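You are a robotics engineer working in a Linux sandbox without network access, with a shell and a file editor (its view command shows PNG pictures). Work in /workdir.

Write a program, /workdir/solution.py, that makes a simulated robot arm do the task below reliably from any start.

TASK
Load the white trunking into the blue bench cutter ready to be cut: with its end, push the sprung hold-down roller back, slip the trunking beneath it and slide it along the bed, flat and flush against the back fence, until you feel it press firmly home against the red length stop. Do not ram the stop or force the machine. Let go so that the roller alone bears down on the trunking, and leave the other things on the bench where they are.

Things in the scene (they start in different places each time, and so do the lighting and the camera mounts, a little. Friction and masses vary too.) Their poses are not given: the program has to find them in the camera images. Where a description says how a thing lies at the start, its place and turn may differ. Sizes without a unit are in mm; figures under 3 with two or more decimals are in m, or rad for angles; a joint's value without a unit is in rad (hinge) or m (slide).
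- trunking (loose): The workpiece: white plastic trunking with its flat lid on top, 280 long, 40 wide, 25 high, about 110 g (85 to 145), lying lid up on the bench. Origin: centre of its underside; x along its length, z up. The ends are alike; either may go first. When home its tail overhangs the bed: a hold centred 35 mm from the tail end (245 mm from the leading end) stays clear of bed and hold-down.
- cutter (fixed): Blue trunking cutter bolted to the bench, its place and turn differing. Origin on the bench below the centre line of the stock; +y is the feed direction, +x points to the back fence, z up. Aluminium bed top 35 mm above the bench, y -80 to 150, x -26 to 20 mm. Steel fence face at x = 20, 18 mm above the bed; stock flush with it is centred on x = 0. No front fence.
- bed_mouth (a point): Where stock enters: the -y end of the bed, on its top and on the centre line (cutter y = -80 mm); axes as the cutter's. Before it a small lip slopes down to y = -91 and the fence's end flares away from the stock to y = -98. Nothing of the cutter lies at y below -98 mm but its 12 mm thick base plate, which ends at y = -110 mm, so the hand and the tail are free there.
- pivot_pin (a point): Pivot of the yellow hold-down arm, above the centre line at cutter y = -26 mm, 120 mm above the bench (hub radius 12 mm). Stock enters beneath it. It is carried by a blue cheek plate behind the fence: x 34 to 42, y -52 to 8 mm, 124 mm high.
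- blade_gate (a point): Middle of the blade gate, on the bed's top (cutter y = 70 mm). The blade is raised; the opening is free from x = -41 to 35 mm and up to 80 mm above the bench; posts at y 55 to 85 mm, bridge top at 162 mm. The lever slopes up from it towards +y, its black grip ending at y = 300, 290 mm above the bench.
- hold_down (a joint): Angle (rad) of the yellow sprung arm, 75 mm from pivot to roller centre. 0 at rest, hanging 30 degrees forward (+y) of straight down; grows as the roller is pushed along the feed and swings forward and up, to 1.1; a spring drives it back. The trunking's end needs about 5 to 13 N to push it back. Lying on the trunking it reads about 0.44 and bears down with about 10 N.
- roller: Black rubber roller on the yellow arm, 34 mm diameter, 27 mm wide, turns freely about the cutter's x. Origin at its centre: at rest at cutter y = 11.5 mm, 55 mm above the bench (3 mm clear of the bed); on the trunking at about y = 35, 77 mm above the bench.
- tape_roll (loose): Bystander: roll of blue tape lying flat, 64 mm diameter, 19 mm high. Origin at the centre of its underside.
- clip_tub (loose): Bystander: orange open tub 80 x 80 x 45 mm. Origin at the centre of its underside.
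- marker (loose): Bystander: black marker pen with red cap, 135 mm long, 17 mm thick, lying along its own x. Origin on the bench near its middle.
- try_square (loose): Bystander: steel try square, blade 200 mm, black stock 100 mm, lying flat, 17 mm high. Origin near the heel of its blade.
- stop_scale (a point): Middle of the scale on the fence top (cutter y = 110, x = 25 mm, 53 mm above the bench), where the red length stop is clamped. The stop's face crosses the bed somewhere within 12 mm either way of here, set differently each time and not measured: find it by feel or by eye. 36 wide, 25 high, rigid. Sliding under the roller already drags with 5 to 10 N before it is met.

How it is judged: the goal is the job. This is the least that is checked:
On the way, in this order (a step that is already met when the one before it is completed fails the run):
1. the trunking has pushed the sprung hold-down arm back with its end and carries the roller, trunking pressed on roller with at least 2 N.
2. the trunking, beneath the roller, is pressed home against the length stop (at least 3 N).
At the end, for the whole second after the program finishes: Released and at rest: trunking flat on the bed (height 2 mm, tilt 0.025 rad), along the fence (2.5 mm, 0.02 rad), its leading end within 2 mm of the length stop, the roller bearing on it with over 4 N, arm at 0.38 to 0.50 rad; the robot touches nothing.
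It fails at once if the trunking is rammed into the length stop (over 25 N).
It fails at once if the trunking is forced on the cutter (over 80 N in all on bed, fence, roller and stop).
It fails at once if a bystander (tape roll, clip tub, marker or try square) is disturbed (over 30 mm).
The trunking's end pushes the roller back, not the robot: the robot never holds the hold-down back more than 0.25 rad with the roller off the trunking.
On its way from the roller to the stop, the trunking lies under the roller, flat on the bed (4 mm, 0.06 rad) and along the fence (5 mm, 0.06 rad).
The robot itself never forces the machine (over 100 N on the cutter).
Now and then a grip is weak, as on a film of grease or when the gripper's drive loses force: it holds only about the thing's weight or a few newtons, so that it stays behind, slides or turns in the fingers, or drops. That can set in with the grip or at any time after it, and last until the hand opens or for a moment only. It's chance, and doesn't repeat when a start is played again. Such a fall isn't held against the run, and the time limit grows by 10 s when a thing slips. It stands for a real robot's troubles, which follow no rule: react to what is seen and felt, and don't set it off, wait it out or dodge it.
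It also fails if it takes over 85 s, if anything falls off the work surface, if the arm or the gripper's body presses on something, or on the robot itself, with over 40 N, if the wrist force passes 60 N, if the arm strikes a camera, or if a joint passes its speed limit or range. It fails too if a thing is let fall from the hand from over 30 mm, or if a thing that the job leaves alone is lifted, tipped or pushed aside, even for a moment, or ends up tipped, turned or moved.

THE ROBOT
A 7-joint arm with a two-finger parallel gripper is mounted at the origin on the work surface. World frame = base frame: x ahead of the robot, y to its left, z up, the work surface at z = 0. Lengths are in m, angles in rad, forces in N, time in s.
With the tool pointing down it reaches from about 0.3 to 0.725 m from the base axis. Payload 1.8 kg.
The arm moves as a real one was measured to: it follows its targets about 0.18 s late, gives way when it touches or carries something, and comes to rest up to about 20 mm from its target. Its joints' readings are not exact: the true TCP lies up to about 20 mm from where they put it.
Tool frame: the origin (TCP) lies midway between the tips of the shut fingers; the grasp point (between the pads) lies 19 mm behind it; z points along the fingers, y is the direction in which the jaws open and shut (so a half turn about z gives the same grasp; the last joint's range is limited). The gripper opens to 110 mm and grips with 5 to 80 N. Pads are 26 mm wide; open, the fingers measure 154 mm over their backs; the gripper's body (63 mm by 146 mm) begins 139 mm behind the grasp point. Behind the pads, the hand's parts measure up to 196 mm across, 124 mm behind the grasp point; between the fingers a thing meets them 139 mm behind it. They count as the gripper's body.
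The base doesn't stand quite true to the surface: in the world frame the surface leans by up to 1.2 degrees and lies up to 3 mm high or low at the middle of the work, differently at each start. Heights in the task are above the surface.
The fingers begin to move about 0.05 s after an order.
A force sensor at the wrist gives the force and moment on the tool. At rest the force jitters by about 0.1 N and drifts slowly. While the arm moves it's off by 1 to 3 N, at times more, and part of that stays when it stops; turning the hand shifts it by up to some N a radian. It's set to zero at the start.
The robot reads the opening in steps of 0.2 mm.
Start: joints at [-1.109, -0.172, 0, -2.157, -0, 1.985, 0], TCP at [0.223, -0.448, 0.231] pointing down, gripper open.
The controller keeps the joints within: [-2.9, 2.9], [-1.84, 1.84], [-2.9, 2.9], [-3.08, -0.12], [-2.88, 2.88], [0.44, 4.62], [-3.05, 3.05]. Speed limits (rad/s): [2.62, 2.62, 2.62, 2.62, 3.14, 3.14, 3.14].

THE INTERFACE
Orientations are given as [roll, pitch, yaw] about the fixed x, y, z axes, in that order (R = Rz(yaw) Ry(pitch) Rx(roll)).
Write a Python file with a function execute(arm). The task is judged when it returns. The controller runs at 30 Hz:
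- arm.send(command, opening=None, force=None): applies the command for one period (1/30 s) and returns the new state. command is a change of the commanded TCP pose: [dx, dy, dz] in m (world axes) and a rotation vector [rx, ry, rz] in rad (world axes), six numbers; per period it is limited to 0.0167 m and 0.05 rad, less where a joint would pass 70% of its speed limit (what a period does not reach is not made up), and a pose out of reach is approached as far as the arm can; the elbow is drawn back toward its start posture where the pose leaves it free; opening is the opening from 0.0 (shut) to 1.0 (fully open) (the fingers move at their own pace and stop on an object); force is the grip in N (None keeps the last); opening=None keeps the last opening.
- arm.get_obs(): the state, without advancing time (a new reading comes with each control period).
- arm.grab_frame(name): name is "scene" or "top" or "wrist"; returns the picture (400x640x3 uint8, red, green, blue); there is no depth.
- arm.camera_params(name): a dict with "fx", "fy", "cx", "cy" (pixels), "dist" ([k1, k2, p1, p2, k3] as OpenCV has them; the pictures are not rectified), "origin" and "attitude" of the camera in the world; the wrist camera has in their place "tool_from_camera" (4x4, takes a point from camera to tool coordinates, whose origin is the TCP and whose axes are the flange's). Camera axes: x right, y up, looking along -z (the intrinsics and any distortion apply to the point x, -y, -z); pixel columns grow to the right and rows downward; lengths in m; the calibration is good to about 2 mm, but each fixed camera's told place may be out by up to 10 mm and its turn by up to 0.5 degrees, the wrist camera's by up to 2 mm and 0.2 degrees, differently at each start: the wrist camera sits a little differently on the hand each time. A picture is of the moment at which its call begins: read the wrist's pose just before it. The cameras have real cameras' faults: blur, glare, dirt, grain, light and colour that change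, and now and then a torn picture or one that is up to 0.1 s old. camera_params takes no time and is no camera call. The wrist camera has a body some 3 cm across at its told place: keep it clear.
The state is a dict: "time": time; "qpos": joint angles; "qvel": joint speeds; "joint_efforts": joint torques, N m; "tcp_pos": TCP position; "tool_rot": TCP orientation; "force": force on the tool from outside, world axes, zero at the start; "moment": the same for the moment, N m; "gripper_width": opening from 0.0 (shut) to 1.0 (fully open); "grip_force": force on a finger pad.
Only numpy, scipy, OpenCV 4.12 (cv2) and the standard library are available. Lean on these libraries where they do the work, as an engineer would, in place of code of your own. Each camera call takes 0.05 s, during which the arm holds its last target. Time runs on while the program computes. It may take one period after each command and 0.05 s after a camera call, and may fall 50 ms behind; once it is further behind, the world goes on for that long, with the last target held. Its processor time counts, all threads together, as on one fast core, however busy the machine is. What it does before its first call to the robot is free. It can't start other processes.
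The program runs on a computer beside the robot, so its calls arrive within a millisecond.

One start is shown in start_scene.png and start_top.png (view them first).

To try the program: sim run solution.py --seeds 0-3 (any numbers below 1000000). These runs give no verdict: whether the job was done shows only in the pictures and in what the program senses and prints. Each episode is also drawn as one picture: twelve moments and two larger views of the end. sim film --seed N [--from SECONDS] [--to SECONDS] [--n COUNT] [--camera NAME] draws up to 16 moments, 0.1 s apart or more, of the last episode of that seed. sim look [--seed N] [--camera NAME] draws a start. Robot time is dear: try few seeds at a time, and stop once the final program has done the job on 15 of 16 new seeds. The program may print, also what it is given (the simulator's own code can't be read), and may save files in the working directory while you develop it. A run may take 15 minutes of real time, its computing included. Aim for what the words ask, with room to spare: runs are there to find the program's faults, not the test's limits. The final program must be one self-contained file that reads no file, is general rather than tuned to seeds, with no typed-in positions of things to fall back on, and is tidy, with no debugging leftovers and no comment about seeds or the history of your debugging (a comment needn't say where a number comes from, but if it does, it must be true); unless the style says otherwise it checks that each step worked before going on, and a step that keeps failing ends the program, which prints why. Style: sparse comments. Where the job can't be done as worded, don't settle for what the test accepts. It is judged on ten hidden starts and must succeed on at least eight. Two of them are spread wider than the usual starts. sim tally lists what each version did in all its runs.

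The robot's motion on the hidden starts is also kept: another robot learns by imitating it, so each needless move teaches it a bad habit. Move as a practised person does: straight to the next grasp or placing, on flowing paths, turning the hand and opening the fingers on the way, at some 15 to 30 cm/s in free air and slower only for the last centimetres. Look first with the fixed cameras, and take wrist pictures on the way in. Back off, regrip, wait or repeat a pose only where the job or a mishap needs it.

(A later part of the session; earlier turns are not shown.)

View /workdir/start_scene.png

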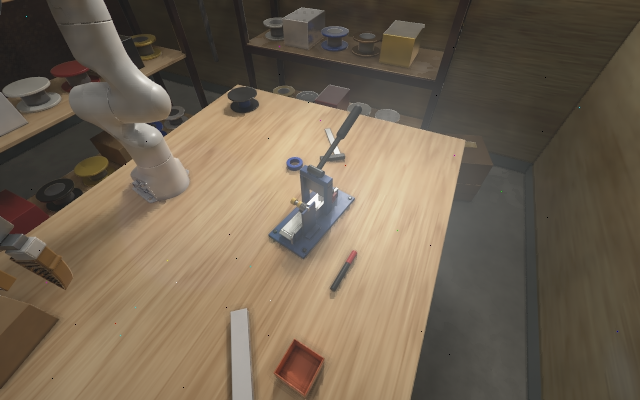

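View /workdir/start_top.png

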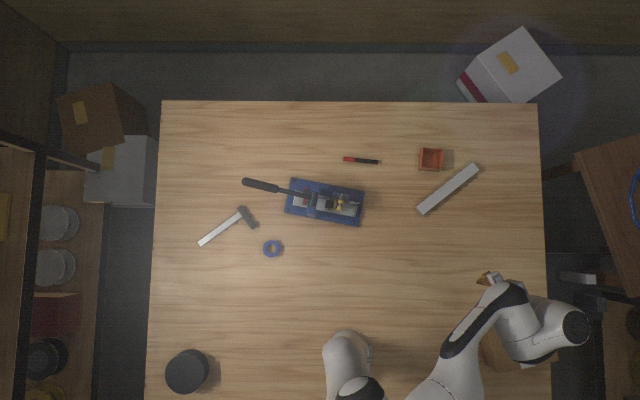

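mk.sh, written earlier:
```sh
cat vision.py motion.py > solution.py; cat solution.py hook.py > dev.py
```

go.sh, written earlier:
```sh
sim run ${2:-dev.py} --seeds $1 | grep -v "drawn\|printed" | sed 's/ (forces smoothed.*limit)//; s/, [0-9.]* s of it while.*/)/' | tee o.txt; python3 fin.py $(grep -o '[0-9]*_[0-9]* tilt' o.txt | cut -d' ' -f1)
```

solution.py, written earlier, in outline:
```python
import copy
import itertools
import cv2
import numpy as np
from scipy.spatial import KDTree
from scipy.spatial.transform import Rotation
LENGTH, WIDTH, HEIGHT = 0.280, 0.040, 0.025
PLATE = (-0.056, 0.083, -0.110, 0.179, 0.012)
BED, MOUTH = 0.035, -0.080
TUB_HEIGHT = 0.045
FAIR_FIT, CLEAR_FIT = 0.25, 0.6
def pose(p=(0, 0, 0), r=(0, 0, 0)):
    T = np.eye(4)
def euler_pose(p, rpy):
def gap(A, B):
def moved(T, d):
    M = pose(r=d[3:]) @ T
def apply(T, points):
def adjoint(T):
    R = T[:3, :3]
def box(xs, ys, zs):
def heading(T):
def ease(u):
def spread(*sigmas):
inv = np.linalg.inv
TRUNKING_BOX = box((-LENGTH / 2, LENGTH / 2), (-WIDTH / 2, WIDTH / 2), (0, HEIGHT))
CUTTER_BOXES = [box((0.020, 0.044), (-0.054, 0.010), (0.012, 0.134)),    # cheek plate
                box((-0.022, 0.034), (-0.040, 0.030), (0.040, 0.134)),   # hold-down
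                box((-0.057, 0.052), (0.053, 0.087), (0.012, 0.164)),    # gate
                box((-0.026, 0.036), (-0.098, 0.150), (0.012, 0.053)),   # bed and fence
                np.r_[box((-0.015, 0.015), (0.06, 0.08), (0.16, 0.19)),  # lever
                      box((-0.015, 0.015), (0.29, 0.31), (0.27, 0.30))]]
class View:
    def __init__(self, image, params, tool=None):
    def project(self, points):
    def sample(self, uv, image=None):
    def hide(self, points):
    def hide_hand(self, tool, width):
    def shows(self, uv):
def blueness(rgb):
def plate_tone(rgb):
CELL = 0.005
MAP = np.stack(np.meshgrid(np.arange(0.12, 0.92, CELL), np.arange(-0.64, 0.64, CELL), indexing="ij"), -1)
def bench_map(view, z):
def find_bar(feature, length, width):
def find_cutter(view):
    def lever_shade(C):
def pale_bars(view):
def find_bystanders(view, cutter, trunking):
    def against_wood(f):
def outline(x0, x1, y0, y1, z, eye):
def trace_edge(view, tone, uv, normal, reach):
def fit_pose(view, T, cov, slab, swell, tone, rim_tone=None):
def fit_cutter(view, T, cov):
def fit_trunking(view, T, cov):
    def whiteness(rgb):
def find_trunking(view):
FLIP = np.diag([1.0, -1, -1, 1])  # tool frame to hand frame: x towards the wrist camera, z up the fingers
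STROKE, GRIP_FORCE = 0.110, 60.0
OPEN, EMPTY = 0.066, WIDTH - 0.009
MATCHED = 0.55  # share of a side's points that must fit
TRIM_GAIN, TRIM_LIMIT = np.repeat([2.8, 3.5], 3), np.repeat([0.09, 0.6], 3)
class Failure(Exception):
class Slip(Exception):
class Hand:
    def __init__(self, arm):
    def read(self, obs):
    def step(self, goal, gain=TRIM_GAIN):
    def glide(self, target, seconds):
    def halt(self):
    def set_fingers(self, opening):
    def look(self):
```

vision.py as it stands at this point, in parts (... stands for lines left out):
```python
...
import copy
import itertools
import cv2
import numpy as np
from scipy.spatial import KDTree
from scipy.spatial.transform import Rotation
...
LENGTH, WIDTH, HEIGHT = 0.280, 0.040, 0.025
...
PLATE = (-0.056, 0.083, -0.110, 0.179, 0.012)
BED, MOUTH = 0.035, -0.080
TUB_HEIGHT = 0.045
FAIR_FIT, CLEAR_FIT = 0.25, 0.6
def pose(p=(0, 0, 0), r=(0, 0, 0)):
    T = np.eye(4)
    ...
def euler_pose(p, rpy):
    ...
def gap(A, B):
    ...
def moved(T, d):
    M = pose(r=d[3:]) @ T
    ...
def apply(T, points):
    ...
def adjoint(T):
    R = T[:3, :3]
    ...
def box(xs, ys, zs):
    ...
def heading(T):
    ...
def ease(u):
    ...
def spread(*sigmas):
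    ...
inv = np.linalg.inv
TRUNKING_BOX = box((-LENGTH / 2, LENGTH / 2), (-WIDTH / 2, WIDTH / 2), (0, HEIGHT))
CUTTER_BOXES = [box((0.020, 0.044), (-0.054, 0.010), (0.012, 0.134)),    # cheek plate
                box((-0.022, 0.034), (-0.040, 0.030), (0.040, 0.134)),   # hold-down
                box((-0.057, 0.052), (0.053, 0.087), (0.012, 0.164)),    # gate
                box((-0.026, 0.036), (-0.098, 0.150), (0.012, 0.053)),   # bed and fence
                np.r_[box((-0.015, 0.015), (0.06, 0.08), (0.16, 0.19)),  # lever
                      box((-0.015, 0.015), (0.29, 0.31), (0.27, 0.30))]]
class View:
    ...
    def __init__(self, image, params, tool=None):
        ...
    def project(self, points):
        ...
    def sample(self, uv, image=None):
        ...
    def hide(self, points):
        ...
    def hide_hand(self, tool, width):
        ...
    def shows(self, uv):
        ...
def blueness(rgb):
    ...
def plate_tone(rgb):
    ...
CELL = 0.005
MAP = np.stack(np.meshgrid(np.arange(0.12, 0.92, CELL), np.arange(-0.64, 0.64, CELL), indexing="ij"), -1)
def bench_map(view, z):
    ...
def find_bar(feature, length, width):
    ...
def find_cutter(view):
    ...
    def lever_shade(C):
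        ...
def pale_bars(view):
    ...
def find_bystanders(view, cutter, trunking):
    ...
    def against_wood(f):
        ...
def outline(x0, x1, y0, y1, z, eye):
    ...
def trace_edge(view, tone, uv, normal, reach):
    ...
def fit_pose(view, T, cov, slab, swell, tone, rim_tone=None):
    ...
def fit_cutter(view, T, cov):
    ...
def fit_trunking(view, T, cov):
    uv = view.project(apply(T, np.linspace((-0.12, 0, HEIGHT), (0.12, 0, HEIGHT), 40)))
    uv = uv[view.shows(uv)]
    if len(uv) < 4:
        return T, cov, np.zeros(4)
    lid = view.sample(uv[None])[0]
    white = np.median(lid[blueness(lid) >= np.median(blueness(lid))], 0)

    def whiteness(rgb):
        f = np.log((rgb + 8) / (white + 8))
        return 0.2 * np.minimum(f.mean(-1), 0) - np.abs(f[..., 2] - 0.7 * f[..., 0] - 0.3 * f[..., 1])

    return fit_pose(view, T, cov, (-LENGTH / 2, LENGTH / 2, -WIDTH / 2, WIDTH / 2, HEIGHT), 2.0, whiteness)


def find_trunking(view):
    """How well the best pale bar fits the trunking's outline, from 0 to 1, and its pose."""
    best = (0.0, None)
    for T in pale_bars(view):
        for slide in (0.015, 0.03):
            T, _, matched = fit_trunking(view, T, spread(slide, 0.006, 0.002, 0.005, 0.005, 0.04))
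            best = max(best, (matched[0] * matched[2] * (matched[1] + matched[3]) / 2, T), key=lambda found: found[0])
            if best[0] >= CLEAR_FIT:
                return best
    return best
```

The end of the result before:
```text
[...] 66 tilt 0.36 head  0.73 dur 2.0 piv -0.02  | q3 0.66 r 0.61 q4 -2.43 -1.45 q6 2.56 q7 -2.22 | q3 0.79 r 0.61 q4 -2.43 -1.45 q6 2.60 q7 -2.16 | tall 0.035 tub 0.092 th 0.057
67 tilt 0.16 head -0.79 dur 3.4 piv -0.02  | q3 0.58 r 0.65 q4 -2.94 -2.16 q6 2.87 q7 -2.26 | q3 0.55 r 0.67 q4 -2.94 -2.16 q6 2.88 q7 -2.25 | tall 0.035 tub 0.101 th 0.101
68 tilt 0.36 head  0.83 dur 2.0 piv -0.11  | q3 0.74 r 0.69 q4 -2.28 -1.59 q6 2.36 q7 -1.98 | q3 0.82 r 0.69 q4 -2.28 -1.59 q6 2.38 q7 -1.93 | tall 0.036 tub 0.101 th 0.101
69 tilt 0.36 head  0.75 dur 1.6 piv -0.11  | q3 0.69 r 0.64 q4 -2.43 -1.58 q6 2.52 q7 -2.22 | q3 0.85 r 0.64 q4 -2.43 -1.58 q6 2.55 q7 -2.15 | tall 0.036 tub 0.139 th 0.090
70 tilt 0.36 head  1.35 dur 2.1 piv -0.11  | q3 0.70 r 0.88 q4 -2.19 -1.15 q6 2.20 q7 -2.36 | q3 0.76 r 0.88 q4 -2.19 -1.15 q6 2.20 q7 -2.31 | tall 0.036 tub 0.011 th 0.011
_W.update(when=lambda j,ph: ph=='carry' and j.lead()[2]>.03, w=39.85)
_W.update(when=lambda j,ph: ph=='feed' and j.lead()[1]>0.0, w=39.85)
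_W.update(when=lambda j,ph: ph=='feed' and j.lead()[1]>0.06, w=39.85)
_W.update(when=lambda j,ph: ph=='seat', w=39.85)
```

```bash
cd /workdir && rm d/run_*; cat > mkinj.sh <<'E'
i=0; while read l; do i=$((i+1)); cp dev.py inj$i.py; echo "$l" >> inj$i.py; done <<'F'
_W.update(when=lambda j,ph: ph=='carry' and j.lead()[2]>.03, w=39.85)
_W.update(when=lambda j,ph: ph=='feed' and j.lead()[1]>0.0, w=39.85)
_W.update(when=lambda j,ph: ph=='feed' and j.lead()[1]>0.06, w=39.85)
_W.update(when=lambda j,ph: ph=='seat', w=39.85)
_W.update(when=lambda j,ph: ph=='feed' and j.lead()[1]>0.015, w=39.85)
_W.update(when=lambda j,ph: ph=='carry' and j.lead()[2]>.065, w=41.5)
F
E
sh mkinj.sh; sh go.sh 35,59,70
```

View /workdir/pics/a.png

```text
seed 35: ran (28.97 s)
  peaks: {'wrist_N': 14.97, 'joint_speed': 0.51}
    Gripping the trunking again: it left the fingers.
    Gripping the trunking again: it moved in the fingers.
    The trunking is home against the stop.
    672_603 tilt 0.20 reach@0.2 close@3.8 carry@4.0 search@4.8 reach@5.9 close@7.9 carry@8.2 seat@10.2 set_down@11.1 let_go@14.9 shift_grip@15.3 close@16.3 carry@16.6 seat@18.3 feed@19.6 unload@24.9 let_go@25.3 withdraw@25.8
seed 59: ran (20.87 s)
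  peaks: {'wrist_N': 14.54, 'joint_speed': 0.5}
    Gripping the trunking again: it left the fingers.
    The trunking is home against the stop.
    649_562 tilt 0.36 reach@0.3 close@2.8 carry@3.1 search@3.9 reach@5.0 close@6.9 carry@7.1 seat@10.1 feed@11.4 unload@17.4 let_go@17.7 withdraw@18.1
seed 70: ran (24.27 s)
  peaks: {'wrist_N': 15.03, 'joint_speed': 0.5}
    Gripping the trunking again: it moved in the fingers.
    The trunking is home against the stop.
    523_551 tilt 0.36 reach@0.3 close@4.5 carry@4.8 set_down@5.9 let_go@8.7 shift_grip@9.1 close@9.8 carry@10.1 seat@12.1 feed@13.5 unload@20.4 let_go@20.7 withdraw@21.1
3 run
672_603 lead [ -1.  100.3] mid x -0.2 yaw 6 | pressed y 100.9 push end 14.6 drag 7.6 padx [0.2 0.6] padz [36.4 37.6] Fx -3.7 Fz 0.6..3.2 v90 20 T 26.5
649_562 lead [  0.8 101.3] mid x 0.7 yaw -1 | pressed y 101.0 push end 13.6 drag 5.5 padx [-0.1  0.8] padz [34.5 38. ] Fx -2.4 Fz -2.5..2.6 v90 22 T 18.8
523_551 lead [  0.8 115.4] mid x 0.5 yaw -3 | pressed y 114.0 push end 14.0 drag 4.5 padx [-0.4  0.8] padz [35.2 36.4] Fx -3.8 Fz -2.6..1.1 v90 22 T 21.8
```

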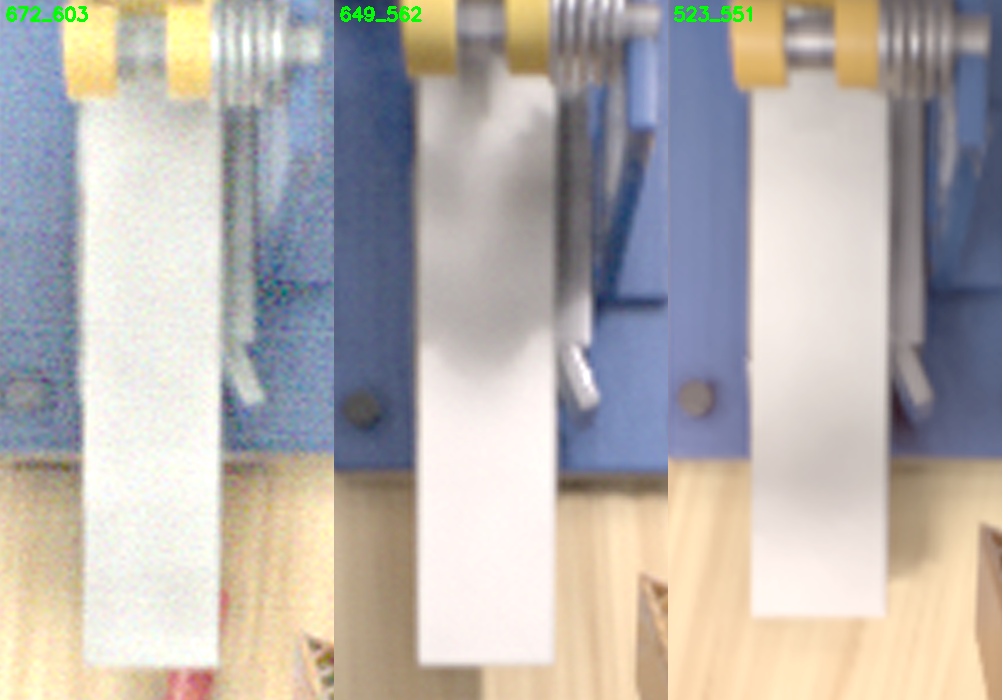

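```bash
cd /workdir && python3 an.py 672_603 l 3.7 5.0 3 | cut -c1-50,120-230; python3 an.py 672_603 l 8 15.5 6| cut -c1-50,120-230;  python3 an.py 649_562 l 2.7 4.0 3| cut -c1-50,120-230; python3 an.py 523_551 l 4.4 9 4| cut -c1-50,120-230; sim film --seed 35 --from 3.5 --to 17 --n 16
```

```text
t ph | lead xyz, rot(pitch,roll,yaw) | err goal | 
 3.77 reach   -79.9 -181.6    5.7   -11    5 -864   0.4  -0.5 |  -0.26  0.39  0.02 w66.1 g0 s0.0 l0.0 pad -267.7   8.6
 3.87 close   -79.9 -181.6    5.7   -11    5 -864   0.4  -0.6 |  -0.25  0.37  0.02 w56.8 g0 s0.0 l0.0 pad -267.7   8.6
 3.97 close   -79.9 -181.6    5.7   -11    5 -864   0.1  -1.2 |  -0.36  0.45  0.00 w37.4 g60 s0.0 l0.0 pad -267.7   8.6
 4.12 carry   -80.6 -181.1   -0.7   -29   16 -863   0.3  -0.4 |  -0.27  0.39 -0.02 w37.9 g19 s0.0 l0.0 pad -268.1   7.1
 4.37 carry   -79.5 -182.7    0.5   -30   13 -864   0.6  -0.9 |  -0.15  0.51  0.07 w39.6 g3 s0.0 l0.0 pad -267.2   8.2
 4.62 carry   -75.0 -184.0   15.8   -31   -3 -850   0.2  -1.7 |  -0.22  0.56  0.06 w38.6 g3 s0.0 l0.0 pad -260.6  22.3
 4.82 searc   -79.9 -181.6    5.7   -11    5 -864   0.5  -0.1 |  -0.22  0.41  0.01 w3.4 g0 s0.0 l0.0 pad -267.7   8.6
 4.92 searc   -79.9 -181.6    5.7   -11    5 -864   0.6   1.8 |  -0.27  0.36  0.00 w34.0 g0 s0.0 l0.0 pad -267.7   8.6
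t ph | lead xyz, rot(pitch,roll,yaw) | err goal | 
 8.02 close   -79.6 -182.1    6.0   -11    1 -837   0.5  -0.2 |  -0.34  0.35  0.01 w36.2 g61 s0.0 l0.0 pad -263.0   8.5
 8.27 carry   -80.2 -181.2    0.9   -28   10 -836   0.4  -0.4 |  -0.30  0.46  0.04 w35.7 g60 s0.0 l0.0 pad -263.5   8.0
 8.57 carry   -78.4 -183.7    4.6   -30    3 -840   0.4  -1.5 |  -0.29  0.56  0.06 w35.7 g60 s0.0 l0.0 pad -262.3  11.6
 8.82 carry   -74.5 -181.9   33.4   -27  -13 -830   0.3  -1.7 |  -0.42  0.54 -0.00 w35.7 g60 s0.0 l0.0 pad -256.8  38.1
 9.12 carry   -76.9 -176.3   74.6   -26  -15 -805   1.1   0.2 |  -0.27  0.57  0.05 w35.7 g60 s0.0 l0.0 pad -254.9  78.9
 9.37 carry   -70.6 -163.5   84.1   -31  -11 -721   0.3  -0.5 |  -0.45  0.66  0.02 w35.7 g60 s0.0 l0.0 pad -233.6  90.1
 9.67 carry   -49.5 -125.6   83.2   -23   -5 -471   0.6  -1.0 |  -0.50  0.32  0.05 w35.7 g60 s0.0 l0.0 pad -161.6  88.5
 9.92 carry   -27.5 -101.1   80.6   -12   -2 -268   0.1  -0.1 |  -0.69  0.11 -0.01 w35.7 g60 s0.0 l0.0 pad  -92.9  83.5
10.22 seat    -12.0  -84.1   77.6    -2    4  -97   0.8  -0.4 |  -0.64 -0.08 -0.02 w35.7 g60 s0.0 l0.0 pad  -35.9  78.3
10.47 seat    -15.2  -78.0   74.9     4    4  -62   0.1  -0.4 |  -0.72  0.09 -0.01 w35.7 g60 s0.0 l0.0 pad  -30.4  74.0
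10.77 seat    -10.3  -78.0   69.2     5    2  -34   0.3   0.0 |  -0.77  0.06  0.01 w35.7 g60 s0.0 l0.0 pad  -18.7  68.0
11.12 set_d   -10.1  -60.6   59.1    10   13   -1   2.1  -1.3 |  -0.57  0.01  0.02 w35.7 g60 s0.0 l0.0 pad  -10.2  56.6
11.32 set_d   -13.3  -66.3   57.7     5   13    3   1.3  -0.1 |  -0.67  0.04  0.02 w35.7 g60 s0.0 l0.0 pad  -12.5  56.4
11.52 set_d   -23.2  -77.3   55.6    -2   10    4  -0.5  -0.8 |  -0.76 -0.08 -0.00 w35.7 g60 s0.0 l0.0 pad  -22.3  56.1
11.72 set_d   -43.2  -81.0   55.8    -4    8    4   0.2  -0.6 |  -0.76 -0.01 -0.01 w35.7 g60 s0.0 l0.0 pad  -42.2  56.7
11.92 set_d   -67.5  -76.9   60.6     2   11    3   0.7  -1.6 |  -0.72  0.03  0.02 w35.7 g60 s0.0 l0.0 pad  -66.7  60.1
12.12 set_d   -86.3  -71.8   63.9     5   15    1   0.3  -0.3 |  -0.73  0.12  0.05 w35.7 g60 s0.0 l0.0 pad  -86.0  62.6
12.32 set_d   -91.8  -67.7   63.0     6   13   -1   1.0   0.2 |  -0.65  0.07  0.02 w35.7 g60 s0.0 l0.0 pad  -92.2  61.6
12.52 set_d   -91.7  -65.5   53.7     6    6   -4   0.4  -0.7 |  -0.75  0.02  0.00 w35.7 g60 s0.0 l0.0 pad  -92.7  52.3
12.72 set_d   -92.8  -64.2   44.6     7    4   -5   0.5  -0.2 |  -0.71  0.07  0.03 w35.7 g60 s0.0 l0.0 pad  -93.9  42.9
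12.92 set_d   -92.2  -65.0   36.6     8    3   -5   0.5  -0.2 |  -0.74  0.06  0.00 w35.7 g60 s0.0 l0.0 pad  -93.5  34.7
13.12 set_d   -92.2  -65.4   29.6     8    4   -5   0.3  -0.9 |  -0.76  0.05  0.00 w35.7 g60 s0.0 l0.0 pad  -93.5  27.7
13.32 set_d   -91.9  -65.3   25.2     7    5   -4   0.4  -0.5 |  -0.73  0.08  0.01 w35.7 g60 s0.0 l0.0 pad  -93.0  23.4
13.52 set_d   -89.9  -65.9   22.5     6    4   -3   0.3  -0.3 |  -0.71  0.04  0.01 w35.7 g60 s0.0 l0.0 pad  -90.7  21.0
13.72 set_d   -87.9  -67.1   19.1     6    3   -4   0.6  -0.2 |  -0.71  0.05  0.02 w35.7 g60 s0.0 l0.0 pad  -88.7  17.7
13.92 set_d   -87.1  -67.8   14.8     6    3   -4   0.8  -0.5 |  -0.73  0.06  0.01 w35.7 g60 s0.0 l0.0 pad  -88.0  13.2
14.12 set_d   -87.1  -67.9   10.6     7    4   -4   0.5  -0.7 |  -0.73  0.05  0.04 w35.7 g60 s0.0 l0.0 pad  -88.0   8.9
14.32 set_d   -87.0  -67.5    8.4     7    4   -4   0.7   2.1 |  -0.60  0.32  0.06 w35.7 g60 s0.0 l0.0 pad  -87.9   6.6
14.52 set_d   -86.9  -67.6    8.3     7    4   -4   0.9   2.8 |  -0.41  0.39  0.07 w35.7 g60 s0.0 l0.0 pad  -87.9   6.5
14.72 set_d   -87.0  -67.5    8.0     7    4   -4   1.0   6.0 |  -0.14  0.63  0.09 w35.7 g60 s0.0 l0.0 pad  -88.0   6.2
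14.97 let_g   -85.6  -68.6    7.1    -0   -0   -4   0.5  -0.3 |  -0.71  0.03 -0.01 w37.4 g18 s0.0 l0.0 pad  -86.7   7.1
15.17 let_g   -85.6  -68.6    7.1    -0   -0   -4   0.4   0.7 |  -0.50  0.06  0.01 w72.9 g0 s0.0 l0.0 pad  -86.7   7.1
15.42 shift   -83.6  -69.1    6.3    -3    0   -4   0.5   0.8 |  -0.51  0.06  0.02 w74.1 g0 s0.0 l0.0 pad  -84.6   7.0
t ph | lead xyz, rot(pitch,roll,yaw) | err goal | 
 2.71 reach    99.1 -499.0   28.9    -8  -12-1631  -0.0  -0.1 |   0.12  0.92 -0.06 w66.1 g0 s0.0 l0.0 pad -147.5  28.1
 2.81 reach    99.1 -499.0   28.9    -8  -12-1631   0.0   0.3 |   0.11  0.89 -0.07 w66.1 g0 s0.0 l0.0 pad -147.5  28.1
 2.91 close    99.1 -499.0   28.9    -8  -12-1631   0.0   0.2 |   0.08  0.90 -0.08 w56.8 g0 s0.0 l0.0 pad -147.5  28.1
 3.01 close    99.1 -499.0   28.9    -8  -12-1631   0.1  -0.3 |   0.13  1.04 -0.04 w37.4 g60 s0.0 l0.0 pad -147.5  28.1
 3.16 carry    99.6 -497.9   23.8   -21    3-1632   0.7   2.0 |   0.23  1.07 -0.01 w37.4 g25 s0.0 l0.0 pad -146.9  27.4
 3.41 carry    99.5 -499.2   25.5   -20    1-1634   0.4  -0.0 |   0.17  0.99 -0.07 w39.6 g3 s0.0 l0.0 pad -147.0  28.6
 3.66 carry   102.7 -502.1   36.5   -23  -18-1625   0.2  -0.3 |   0.19  1.03 -0.02 w39.3 g3 s0.0 l0.0 pad -143.9  37.1
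 3.91 searc    99.1 -499.0   28.9    -8  -12-1631   0.6  -0.4 |   0.15  0.92 -0.08 w2.7 g0 s0.0 l0.0 pad -147.5  28.1
t ph | lead xyz, rot(pitch,roll,yaw) | err goal | 
 4.41 reach  -123.9 -270.8   -3.4   -22    4 -434   0.0  -0.4 |  -0.74  0.45 -0.01 w66.1 g0 s0.0 l0.0 pad -227.8   2.1
 4.54 close  -123.9 -270.8   -3.4   -22    4 -434  -0.2   0.2 |  -0.70  0.47  0.00 w64.4 g0 s0.0 l0.0 pad -227.8   2.1
 4.67 close  -123.9 -270.8   -3.4   -22    4 -434  -0.3   1.9 |  -0.48  0.51  0.02 w37.4 g60 s0.0 l0.0 pad -227.8   2.1
 4.86 carry  -124.8 -271.1  -10.8   -45    8 -434  -0.2   1.0 |  -0.56  0.43 -0.00 w37.4 g60 s0.0 l0.0 pad -228.5   0.3
 5.04 carry  -124.3 -271.2  -10.3   -46    8 -435   0.2  -1.9 |  -0.74  0.51  0.02 w37.4 g60 s0.0 l0.0 pad -228.3   1.1
 5.22 carry  -123.6 -277.0   -2.7   -62    2 -435  -0.3  -2.2 |  -1.14  0.58 -0.05 w37.4 g60 s0.0 l0.0 pad -227.5  12.3
 5.41 carry  -124.9 -277.3   22.1   -70   -2 -428  -0.1  -1.2 |  -1.03  0.55 -0.06 w37.4 g60 s0.0 l0.0 pad -227.4  38.7
 5.64 carry  -129.2 -272.1   55.8   -69   -1 -418  -0.1  -0.6 |  -0.96  0.58 -0.02 w35.7 g60 s0.0 l0.0 pad -229.3  72.2
 5.92 set_d  -120.1 -253.9   66.4   -59    3 -381   0.6  -1.5 |  -0.88  0.43 -0.04 w35.7 g60 s0.0 l0.0 pad -211.8  80.7
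 6.06 set_d  -119.3 -252.2   65.8   -60    5 -375   0.7  -1.0 |  -0.86  0.29 -0.05 w35.7 g60 s0.0 l0.0 pad -209.7  80.5
 6.19 set_d  -127.3 -257.2   63.5   -59   12 -391  -0.0  -1.0 |  -1.01  0.52 -0.01 w35.7 g60 s0.0 l0.0 pad -221.2  78.3
 6.33 set_d  -134.5 -259.0   58.3   -51   20 -406  -0.1  -0.7 |  -0.99  0.61  0.04 w35.7 g60 s0.0 l0.0 pad -231.8  71.6
 6.46 set_d  -135.6 -259.7   47.3   -49   22 -413  -0.2  -1.7 |  -1.00  0.54 -0.01 w35.7 g60 s0.0 l0.0 pad -234.5  60.3
 6.59 set_d  -134.5 -259.8   35.2   -50   22 -415  -0.3  -0.9 |  -0.86  0.44  0.01 w35.7 g60 s0.0 l0.0 pad -233.8  48.3
 6.72 set_d  -134.2 -259.8   26.5   -52   20 -411  -0.5  -0.2 |  -0.73  0.44  0.04 w35.7 g60 s0.0 l0.0 pad -232.7  39.9
 6.86 set_d  -134.2 -260.2   21.4   -55   16 -406  -0.7   0.8 |  -0.62  0.47  0.08 w35.7 g60 s0.0 l0.0 pad -231.4  35.4
 6.99 set_d  -134.1 -260.6   18.0   -59   11 -400  -0.8   1.3 |  -0.55  0.47  0.15 w35.7 g60 s0.0 l0.0 pad -230.1  32.7
 7.12 set_d  -133.6 -260.6   14.8   -61    8 -396  -1.1   1.3 |  -0.46  0.46  0.17 w35.7 g60 s0.0 l0.0 pad -228.7  30.0
 7.26 set_d  -132.8 -260.4   11.3   -63    6 -394  -1.0   1.9 |  -0.41  0.46  0.16 w35.7 g60 s0.0 l0.0 pad -227.5  26.7
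 7.39 set_d  -132.1 -260.1    7.6   -63    5 -394  -1.0   2.1 |  -0.34  0.43  0.19 w35.7 g60 s0.0 l0.0 pad -226.7  23.0
 7.53 set_d  -131.4 -260.0    4.2   -62    5 -394  -1.4   1.8 |  -0.29  0.43  0.22 w35.7 g60 s0.0 l0.0 pad -226.2  19.3
 7.66 set_d  -130.7 -259.9    1.3   -60    4 -396  -1.1   2.1 |  -0.24  0.45  0.24 w35.7 g60 s0.0 l0.0 pad -225.7  16.0
 7.79 set_d  -130.0 -259.8   -1.4   -59    3 -397  -1.3   2.2 |  -0.21  0.47  0.27 w35.7 g60 s0.0 l0.0 pad -225.4  13.0
 7.92 set_d  -129.7 -259.9   -4.0   -59    3 -397  -1.4   2.5 |  -0.19  0.48  0.28 w35.7 g60 s0.0 l0.0 pad -225.2  10.3
 8.06 set_d  -129.5 -260.2   -6.6   -59    3 -398  -1.3   2.5 |  -0.15  0.49  0.33 w35.7 g60 s0.0 l0.0 pad -225.1   7.7
 8.19 set_d  -129.3 -260.5   -9.0   -59    2 -398  -1.6   2.5 |  -0.19  0.55  0.37 w35.7 g60 s0.0 l0.0 pad -225.0   5.4
 8.32 set_d  -129.1 -260.5  -11.3   -59    2 -398  -1.5   2.7 |  -0.12  0.51  0.34 w35.7 g60 s0.0 l0.0 pad -224.8   3.1
 8.46 set_d  -128.8 -260.4  -13.0   -60    2 -398  -1.2   6.8 |   0.45  0.79  0.46 w35.7 g60 s0.0 l0.0 pad -224.5   1.4
 8.59 set_d  -128.5 -260.7  -12.5   -60    1 -398  -1.0   2.7 |   0.07  0.54  0.41 w35.7 g60 s0.0 l0.0 pad -224.3   2.0
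 8.78 let_g  -130.6 -258.3    1.8    -0    0 -388  -0.4   0.2 |  -0.70  0.44 -0.01 w44.7 g0 s0.0 l0.0 pad -224.0   1.8
 8.91 let_g  -130.6 -258.3    1.8    -0    0 -388  -0.4   0.1 |  -0.67  0.42 -0.01 w71.7 g0 s0.0 l0.0 pad -224.0   1.8
picture: /workdir/pics/part_3_35.png
```

```bash
cd /workdir && python3 an.py 672_603 v 7.8 16.7 2
```

View /workdir/pics/a.png

View /workdir/pics/part_3_35.png

```text
 8.08  T  -106.5   -1.2    8.6   204    -4 m 1.0 0.0 1.0 1.0
 8.27  T  -106.7   -1.5    8.6   204    -6 m 1.0 0.0 1.0 1.0 | C   667.8   64.8   26.8   -6    0  115 m 0.0 0.0 0.0 0.0
 8.45  T  -106.6   -1.6    8.6   203    -7 m 1.0 0.0 1.0 1.0 | C   667.8   64.8   26.8   -6    0  115 m 0.0 0.0 0.0 0.0
 8.63  T  -106.5   -1.5    8.7   226    -5 m 1.0 0.0 1.0 1.0 | C   667.8   64.8   26.8   -6    0  115 m 0.0 0.0 0.0 0.0
 8.82  T  -106.6   -1.5    8.6   211    -6 m 1.0 0.0 1.0 1.0 | C   667.8   64.8   26.8   -6    0  115 m 0.0 0.0 0.0 0.0
 9.00  T  -106.4   -1.5    8.7   227    -5 m 1.0 0.0 1.0 1.0 | C   667.8   64.8   26.8   -6    0  115 m 0.0 0.0 0.0 0.0
 9.18  T  -106.5   -1.5    8.7   222    -5 m 1.0 0.0 1.0 1.0 | C   667.8   64.8   26.8   -6    0  115 m 0.0 0.0 0.0 0.0
 9.37  T  -106.5   -1.5    8.7   221    -5 m 1.0 0.0 1.0 1.0 | C   667.8   64.8   26.8   -6    0  115 m 0.0 0.0 0.0 0.0
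 9.55  T  -106.5   -1.5    8.7   219    -5 m 1.0 0.0 1.0 1.0 | C   667.8   64.8   26.8   -6    0  115 m 0.0 0.0 0.0 0.0
 9.73  T  -106.7   -1.5    8.6   206    -6 m 1.0 0.0 1.0 1.0 | C   667.8   64.8   26.8   -6    0  115 m 0.0 0.0 0.0 0.0
 9.92  T  -106.5   -1.5    8.6   201    -7 m 1.0 0.0 1.0 1.0 | C   665.9   58.6   22.7   -9   -6  125 m 0.6 0.0 0.0 0.0
10.10  T  -106.7   -1.5    8.6   205    -7 m 1.0 0.0 1.0 1.0 | C   634.7  -27.5  160.8   31  -17  120 m 0.5 0.3 0.0 0.2
10.28  T  -106.7   -1.3    8.7   208    -6 m 1.0 0.0 1.0 1.0 | C   680.0   59.1   25.0   -8   -4  115 m 0.9 1.0 0.0 0.0
10.47  T  -106.7   -1.2    8.7   211    -5 m 1.0 0.0 1.0 1.0 | C   678.4   55.0   30.4   -6   -5  120 m 1.0 1.0 0.0 1.0
10.65  T  -106.7   -1.2    8.7   202    -6 m 1.0 0.0 1.0 1.0 | C   678.6   55.9   29.8   -7   -6  118 m 0.9 1.0 0.0 1.0
10.83  T   -96.2   -1.3    8.7   203    -7 m 1.0 0.0 1.0 0.7 | C   679.1   56.2   28.8   -8  -12  118 m 1.0 1.0 0.0 1.0
10.92  T   -90.3   -1.4    8.6   201    -7 m 1.0 0.0 0.9 0.7
10.97  T   -87.4   -1.4    8.5   197    -8 m 1.0 0.0 0.9 0.7
14.85  T  -106.4   -1.5    9.0   212    -6 m 1.0 0.0 1.0 1.0
15.27  T  -106.3   -2.1   11.0   223    -5 m 1.0 0.0 1.0 1.0 | C   678.5   57.9   30.0   -7  -17  119 m 0.9 0.0 0.0 0.0
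16.25  T  -108.2   -2.4    5.8   208    -7 m 1.0 0.0 1.0 1.0 | C   679.1   56.2   28.8   -8  -12  118 m 0.0 0.0 0.0 0.0
16.53  T  -108.1   -1.3    5.7   226    -3 m 1.0 0.0 1.0 1.0
```

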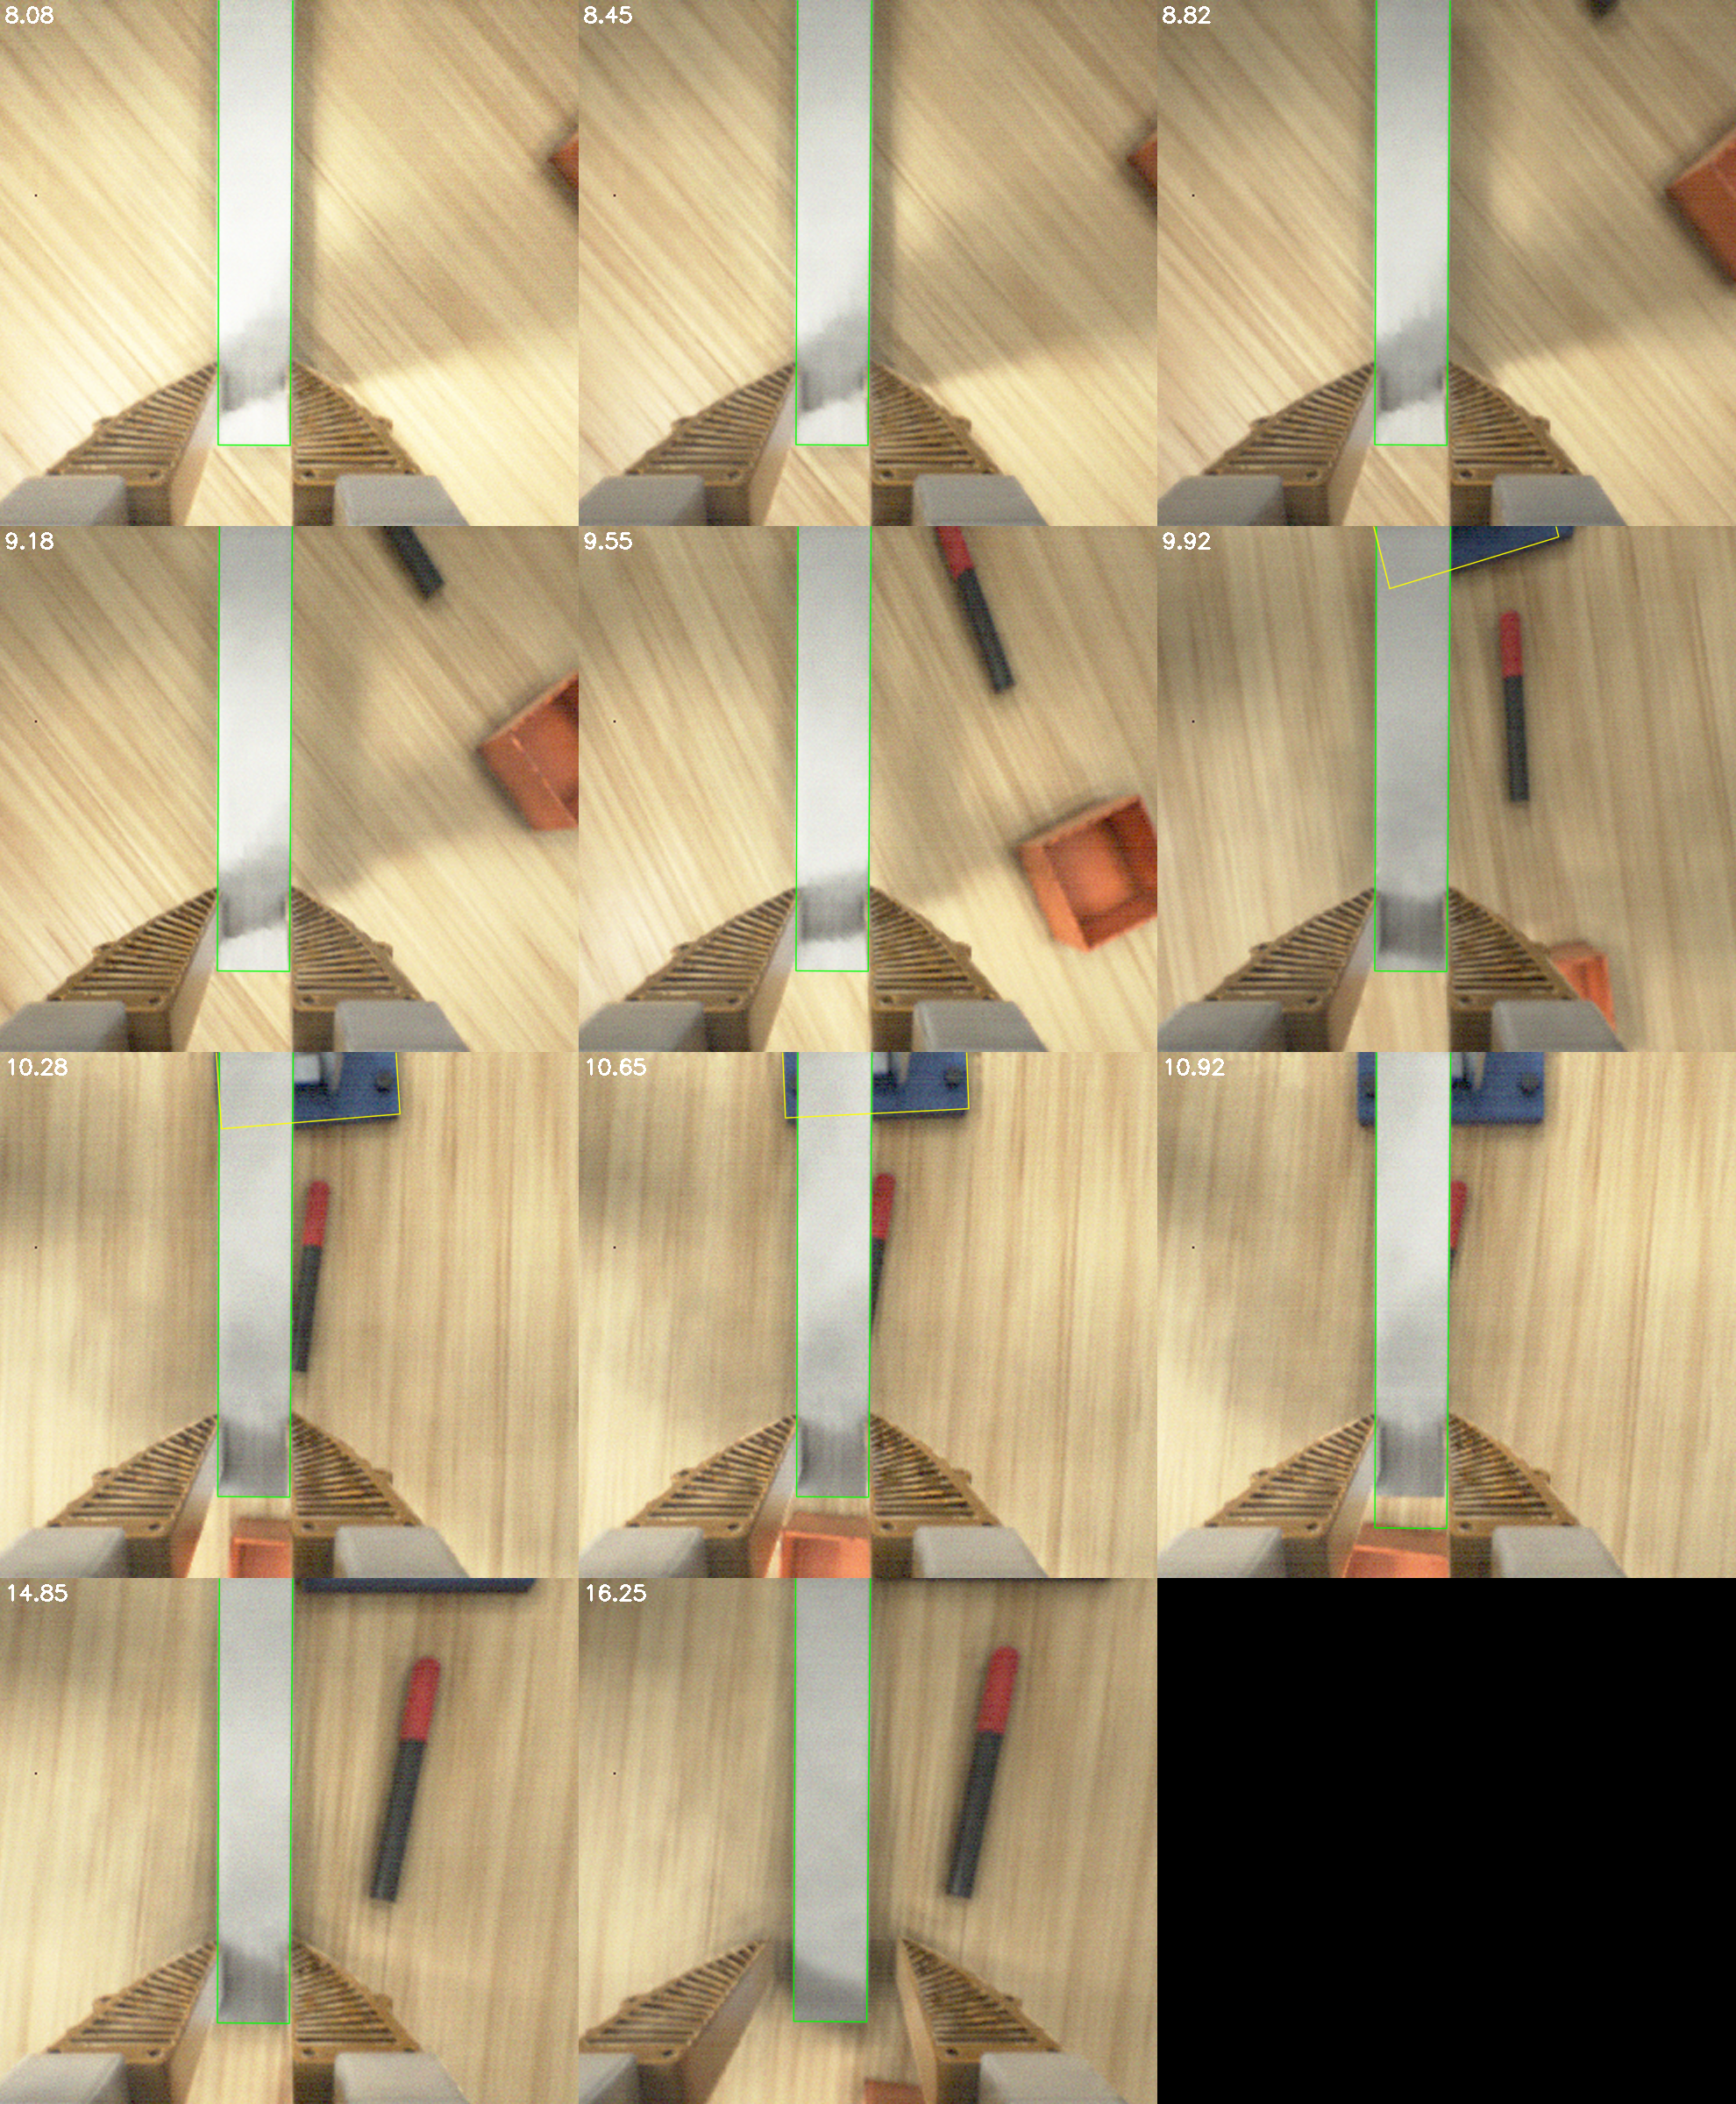

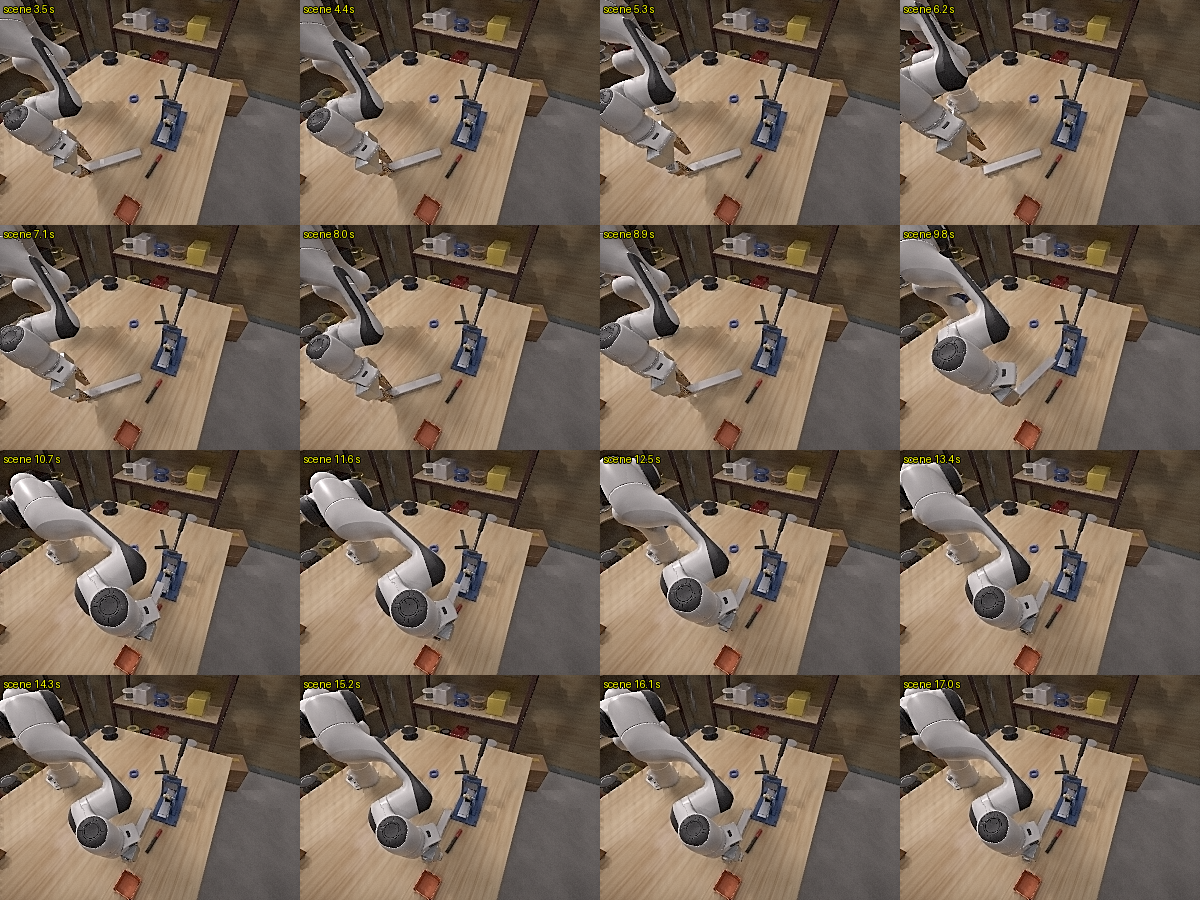

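```bash
cd /workdir && python3 - <<'E'
s=open('vision.py').read()
a=s.index('    return fit_pose(view, T, cov, (-LENGTH / 2')
b=s.index('def find_trunking')
s=s[:a]+'''    # Nothing counts as much less white than the wood, or edges between wood and other things would win.
    floor = min(1.25 * np.median(whiteness(view.image[::12, ::12] + 0.0)), -0.3)
    lid = (-LENGTH / 2, LENGTH / 2, -WIDTH / 2, WIDTH / 2, HEIGHT)
    return fit_pose(view, T, cov, lid, 2.0, lambda rgb: np.maximum(whiteness(rgb), floor))


'''+s[b:]
s=s.replace("    lid = view.sample(uv[None])[0]\n    white = np.median(lid[blueness(lid) >= np.median(blueness(lid))], 0)","    colours = view.sample(uv[None])[0]\n    white = np.median(colours[blueness(colours) >= np.median(blueness(colours))], 0)")
open('vision.py','w').write(s)
E
sh mk.sh
cat > replay.py <<'E'
from solution import *; import pickle,sys,glob
np.set_printoptions(suppress=True,linewidth=220,precision=2)
for f in sorted(glob.glob('d/run_*')):
  D=pickle.load(open(f,'rb')); n=0; ds=[]
  for t,im,p,T,sm,hid,slab,T0,cov,r,hp,w in D['V']:
    if slab[4]<.02: continue
    v=View.__new__(View); v.image,v.params,v.T,v.smear,v.hidden=cv2.imdecode(im,1),p,T,sm,np.unpackbits(hid).reshape(400,640)
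    q=fit_trunking(v,T0,cov); d=gap(inv(r[0]@PADS)@q[0]@PADS,np.eye(4))*1e3; ds.append(d)
    if abs(d[:3]).max()>1.5 or ((q[2]>.55)!=(r[2]>.55)).any(): print(f,'%.2f'%t,d,r[2],q[2])
  print(f,len(ds),np.std(ds,0))
E
python3 replay.py; python3 t10.py | grep -v "fit 1.00" | cut -c1-150
```

```text
d/run_523_551.pkl 86 [0.01 0.   0.01 0.01 0.23 0.03]
d/run_649_562.pkl 0.29 [-0.59  0.01  0.73  0.66 -2.36 -0.29] [1.   1.   0.97 0.  ] [1. 1. 1. 1.]
d/run_649_562.pkl 85 [0.06 0.   0.08 0.08 0.27 0.03]
d/run_672_603.pkl 10.83 [10.45  0.01  0.    0.01 -1.46 -0.12] [1.   0.   0.97 0.67] [1. 0. 1. 1.]
d/run_672_603.pkl 10.92 [16.34  0.02 -0.03  0.01 -0.77 -0.11] [1.   0.   0.9  0.67] [1. 0. 1. 1.]
d/run_672_603.pkl 10.97 [19.28 -0.01 -0.08  0.02 -0.89  0.1 ] [1.   0.   0.87 0.67] [1. 0. 1. 1.]
d/run_672_603.pkl 99 [2.71 0.   0.01 0.01 0.24 0.03]
Traceback (most recent call last):
  File "/workdir/t10.py", line 9, in <module>
    for t,im,p,*_ in pickle.load(open('d/run_580_604.pkl','rb'))['V'][1:40]:
                                 ~~~~^^^^^^^^^^^^^^^^^^^^^^^^^^
FileNotFoundError: [Errno 2] No such file or directory: 'd/run_580_604.pkl'
```

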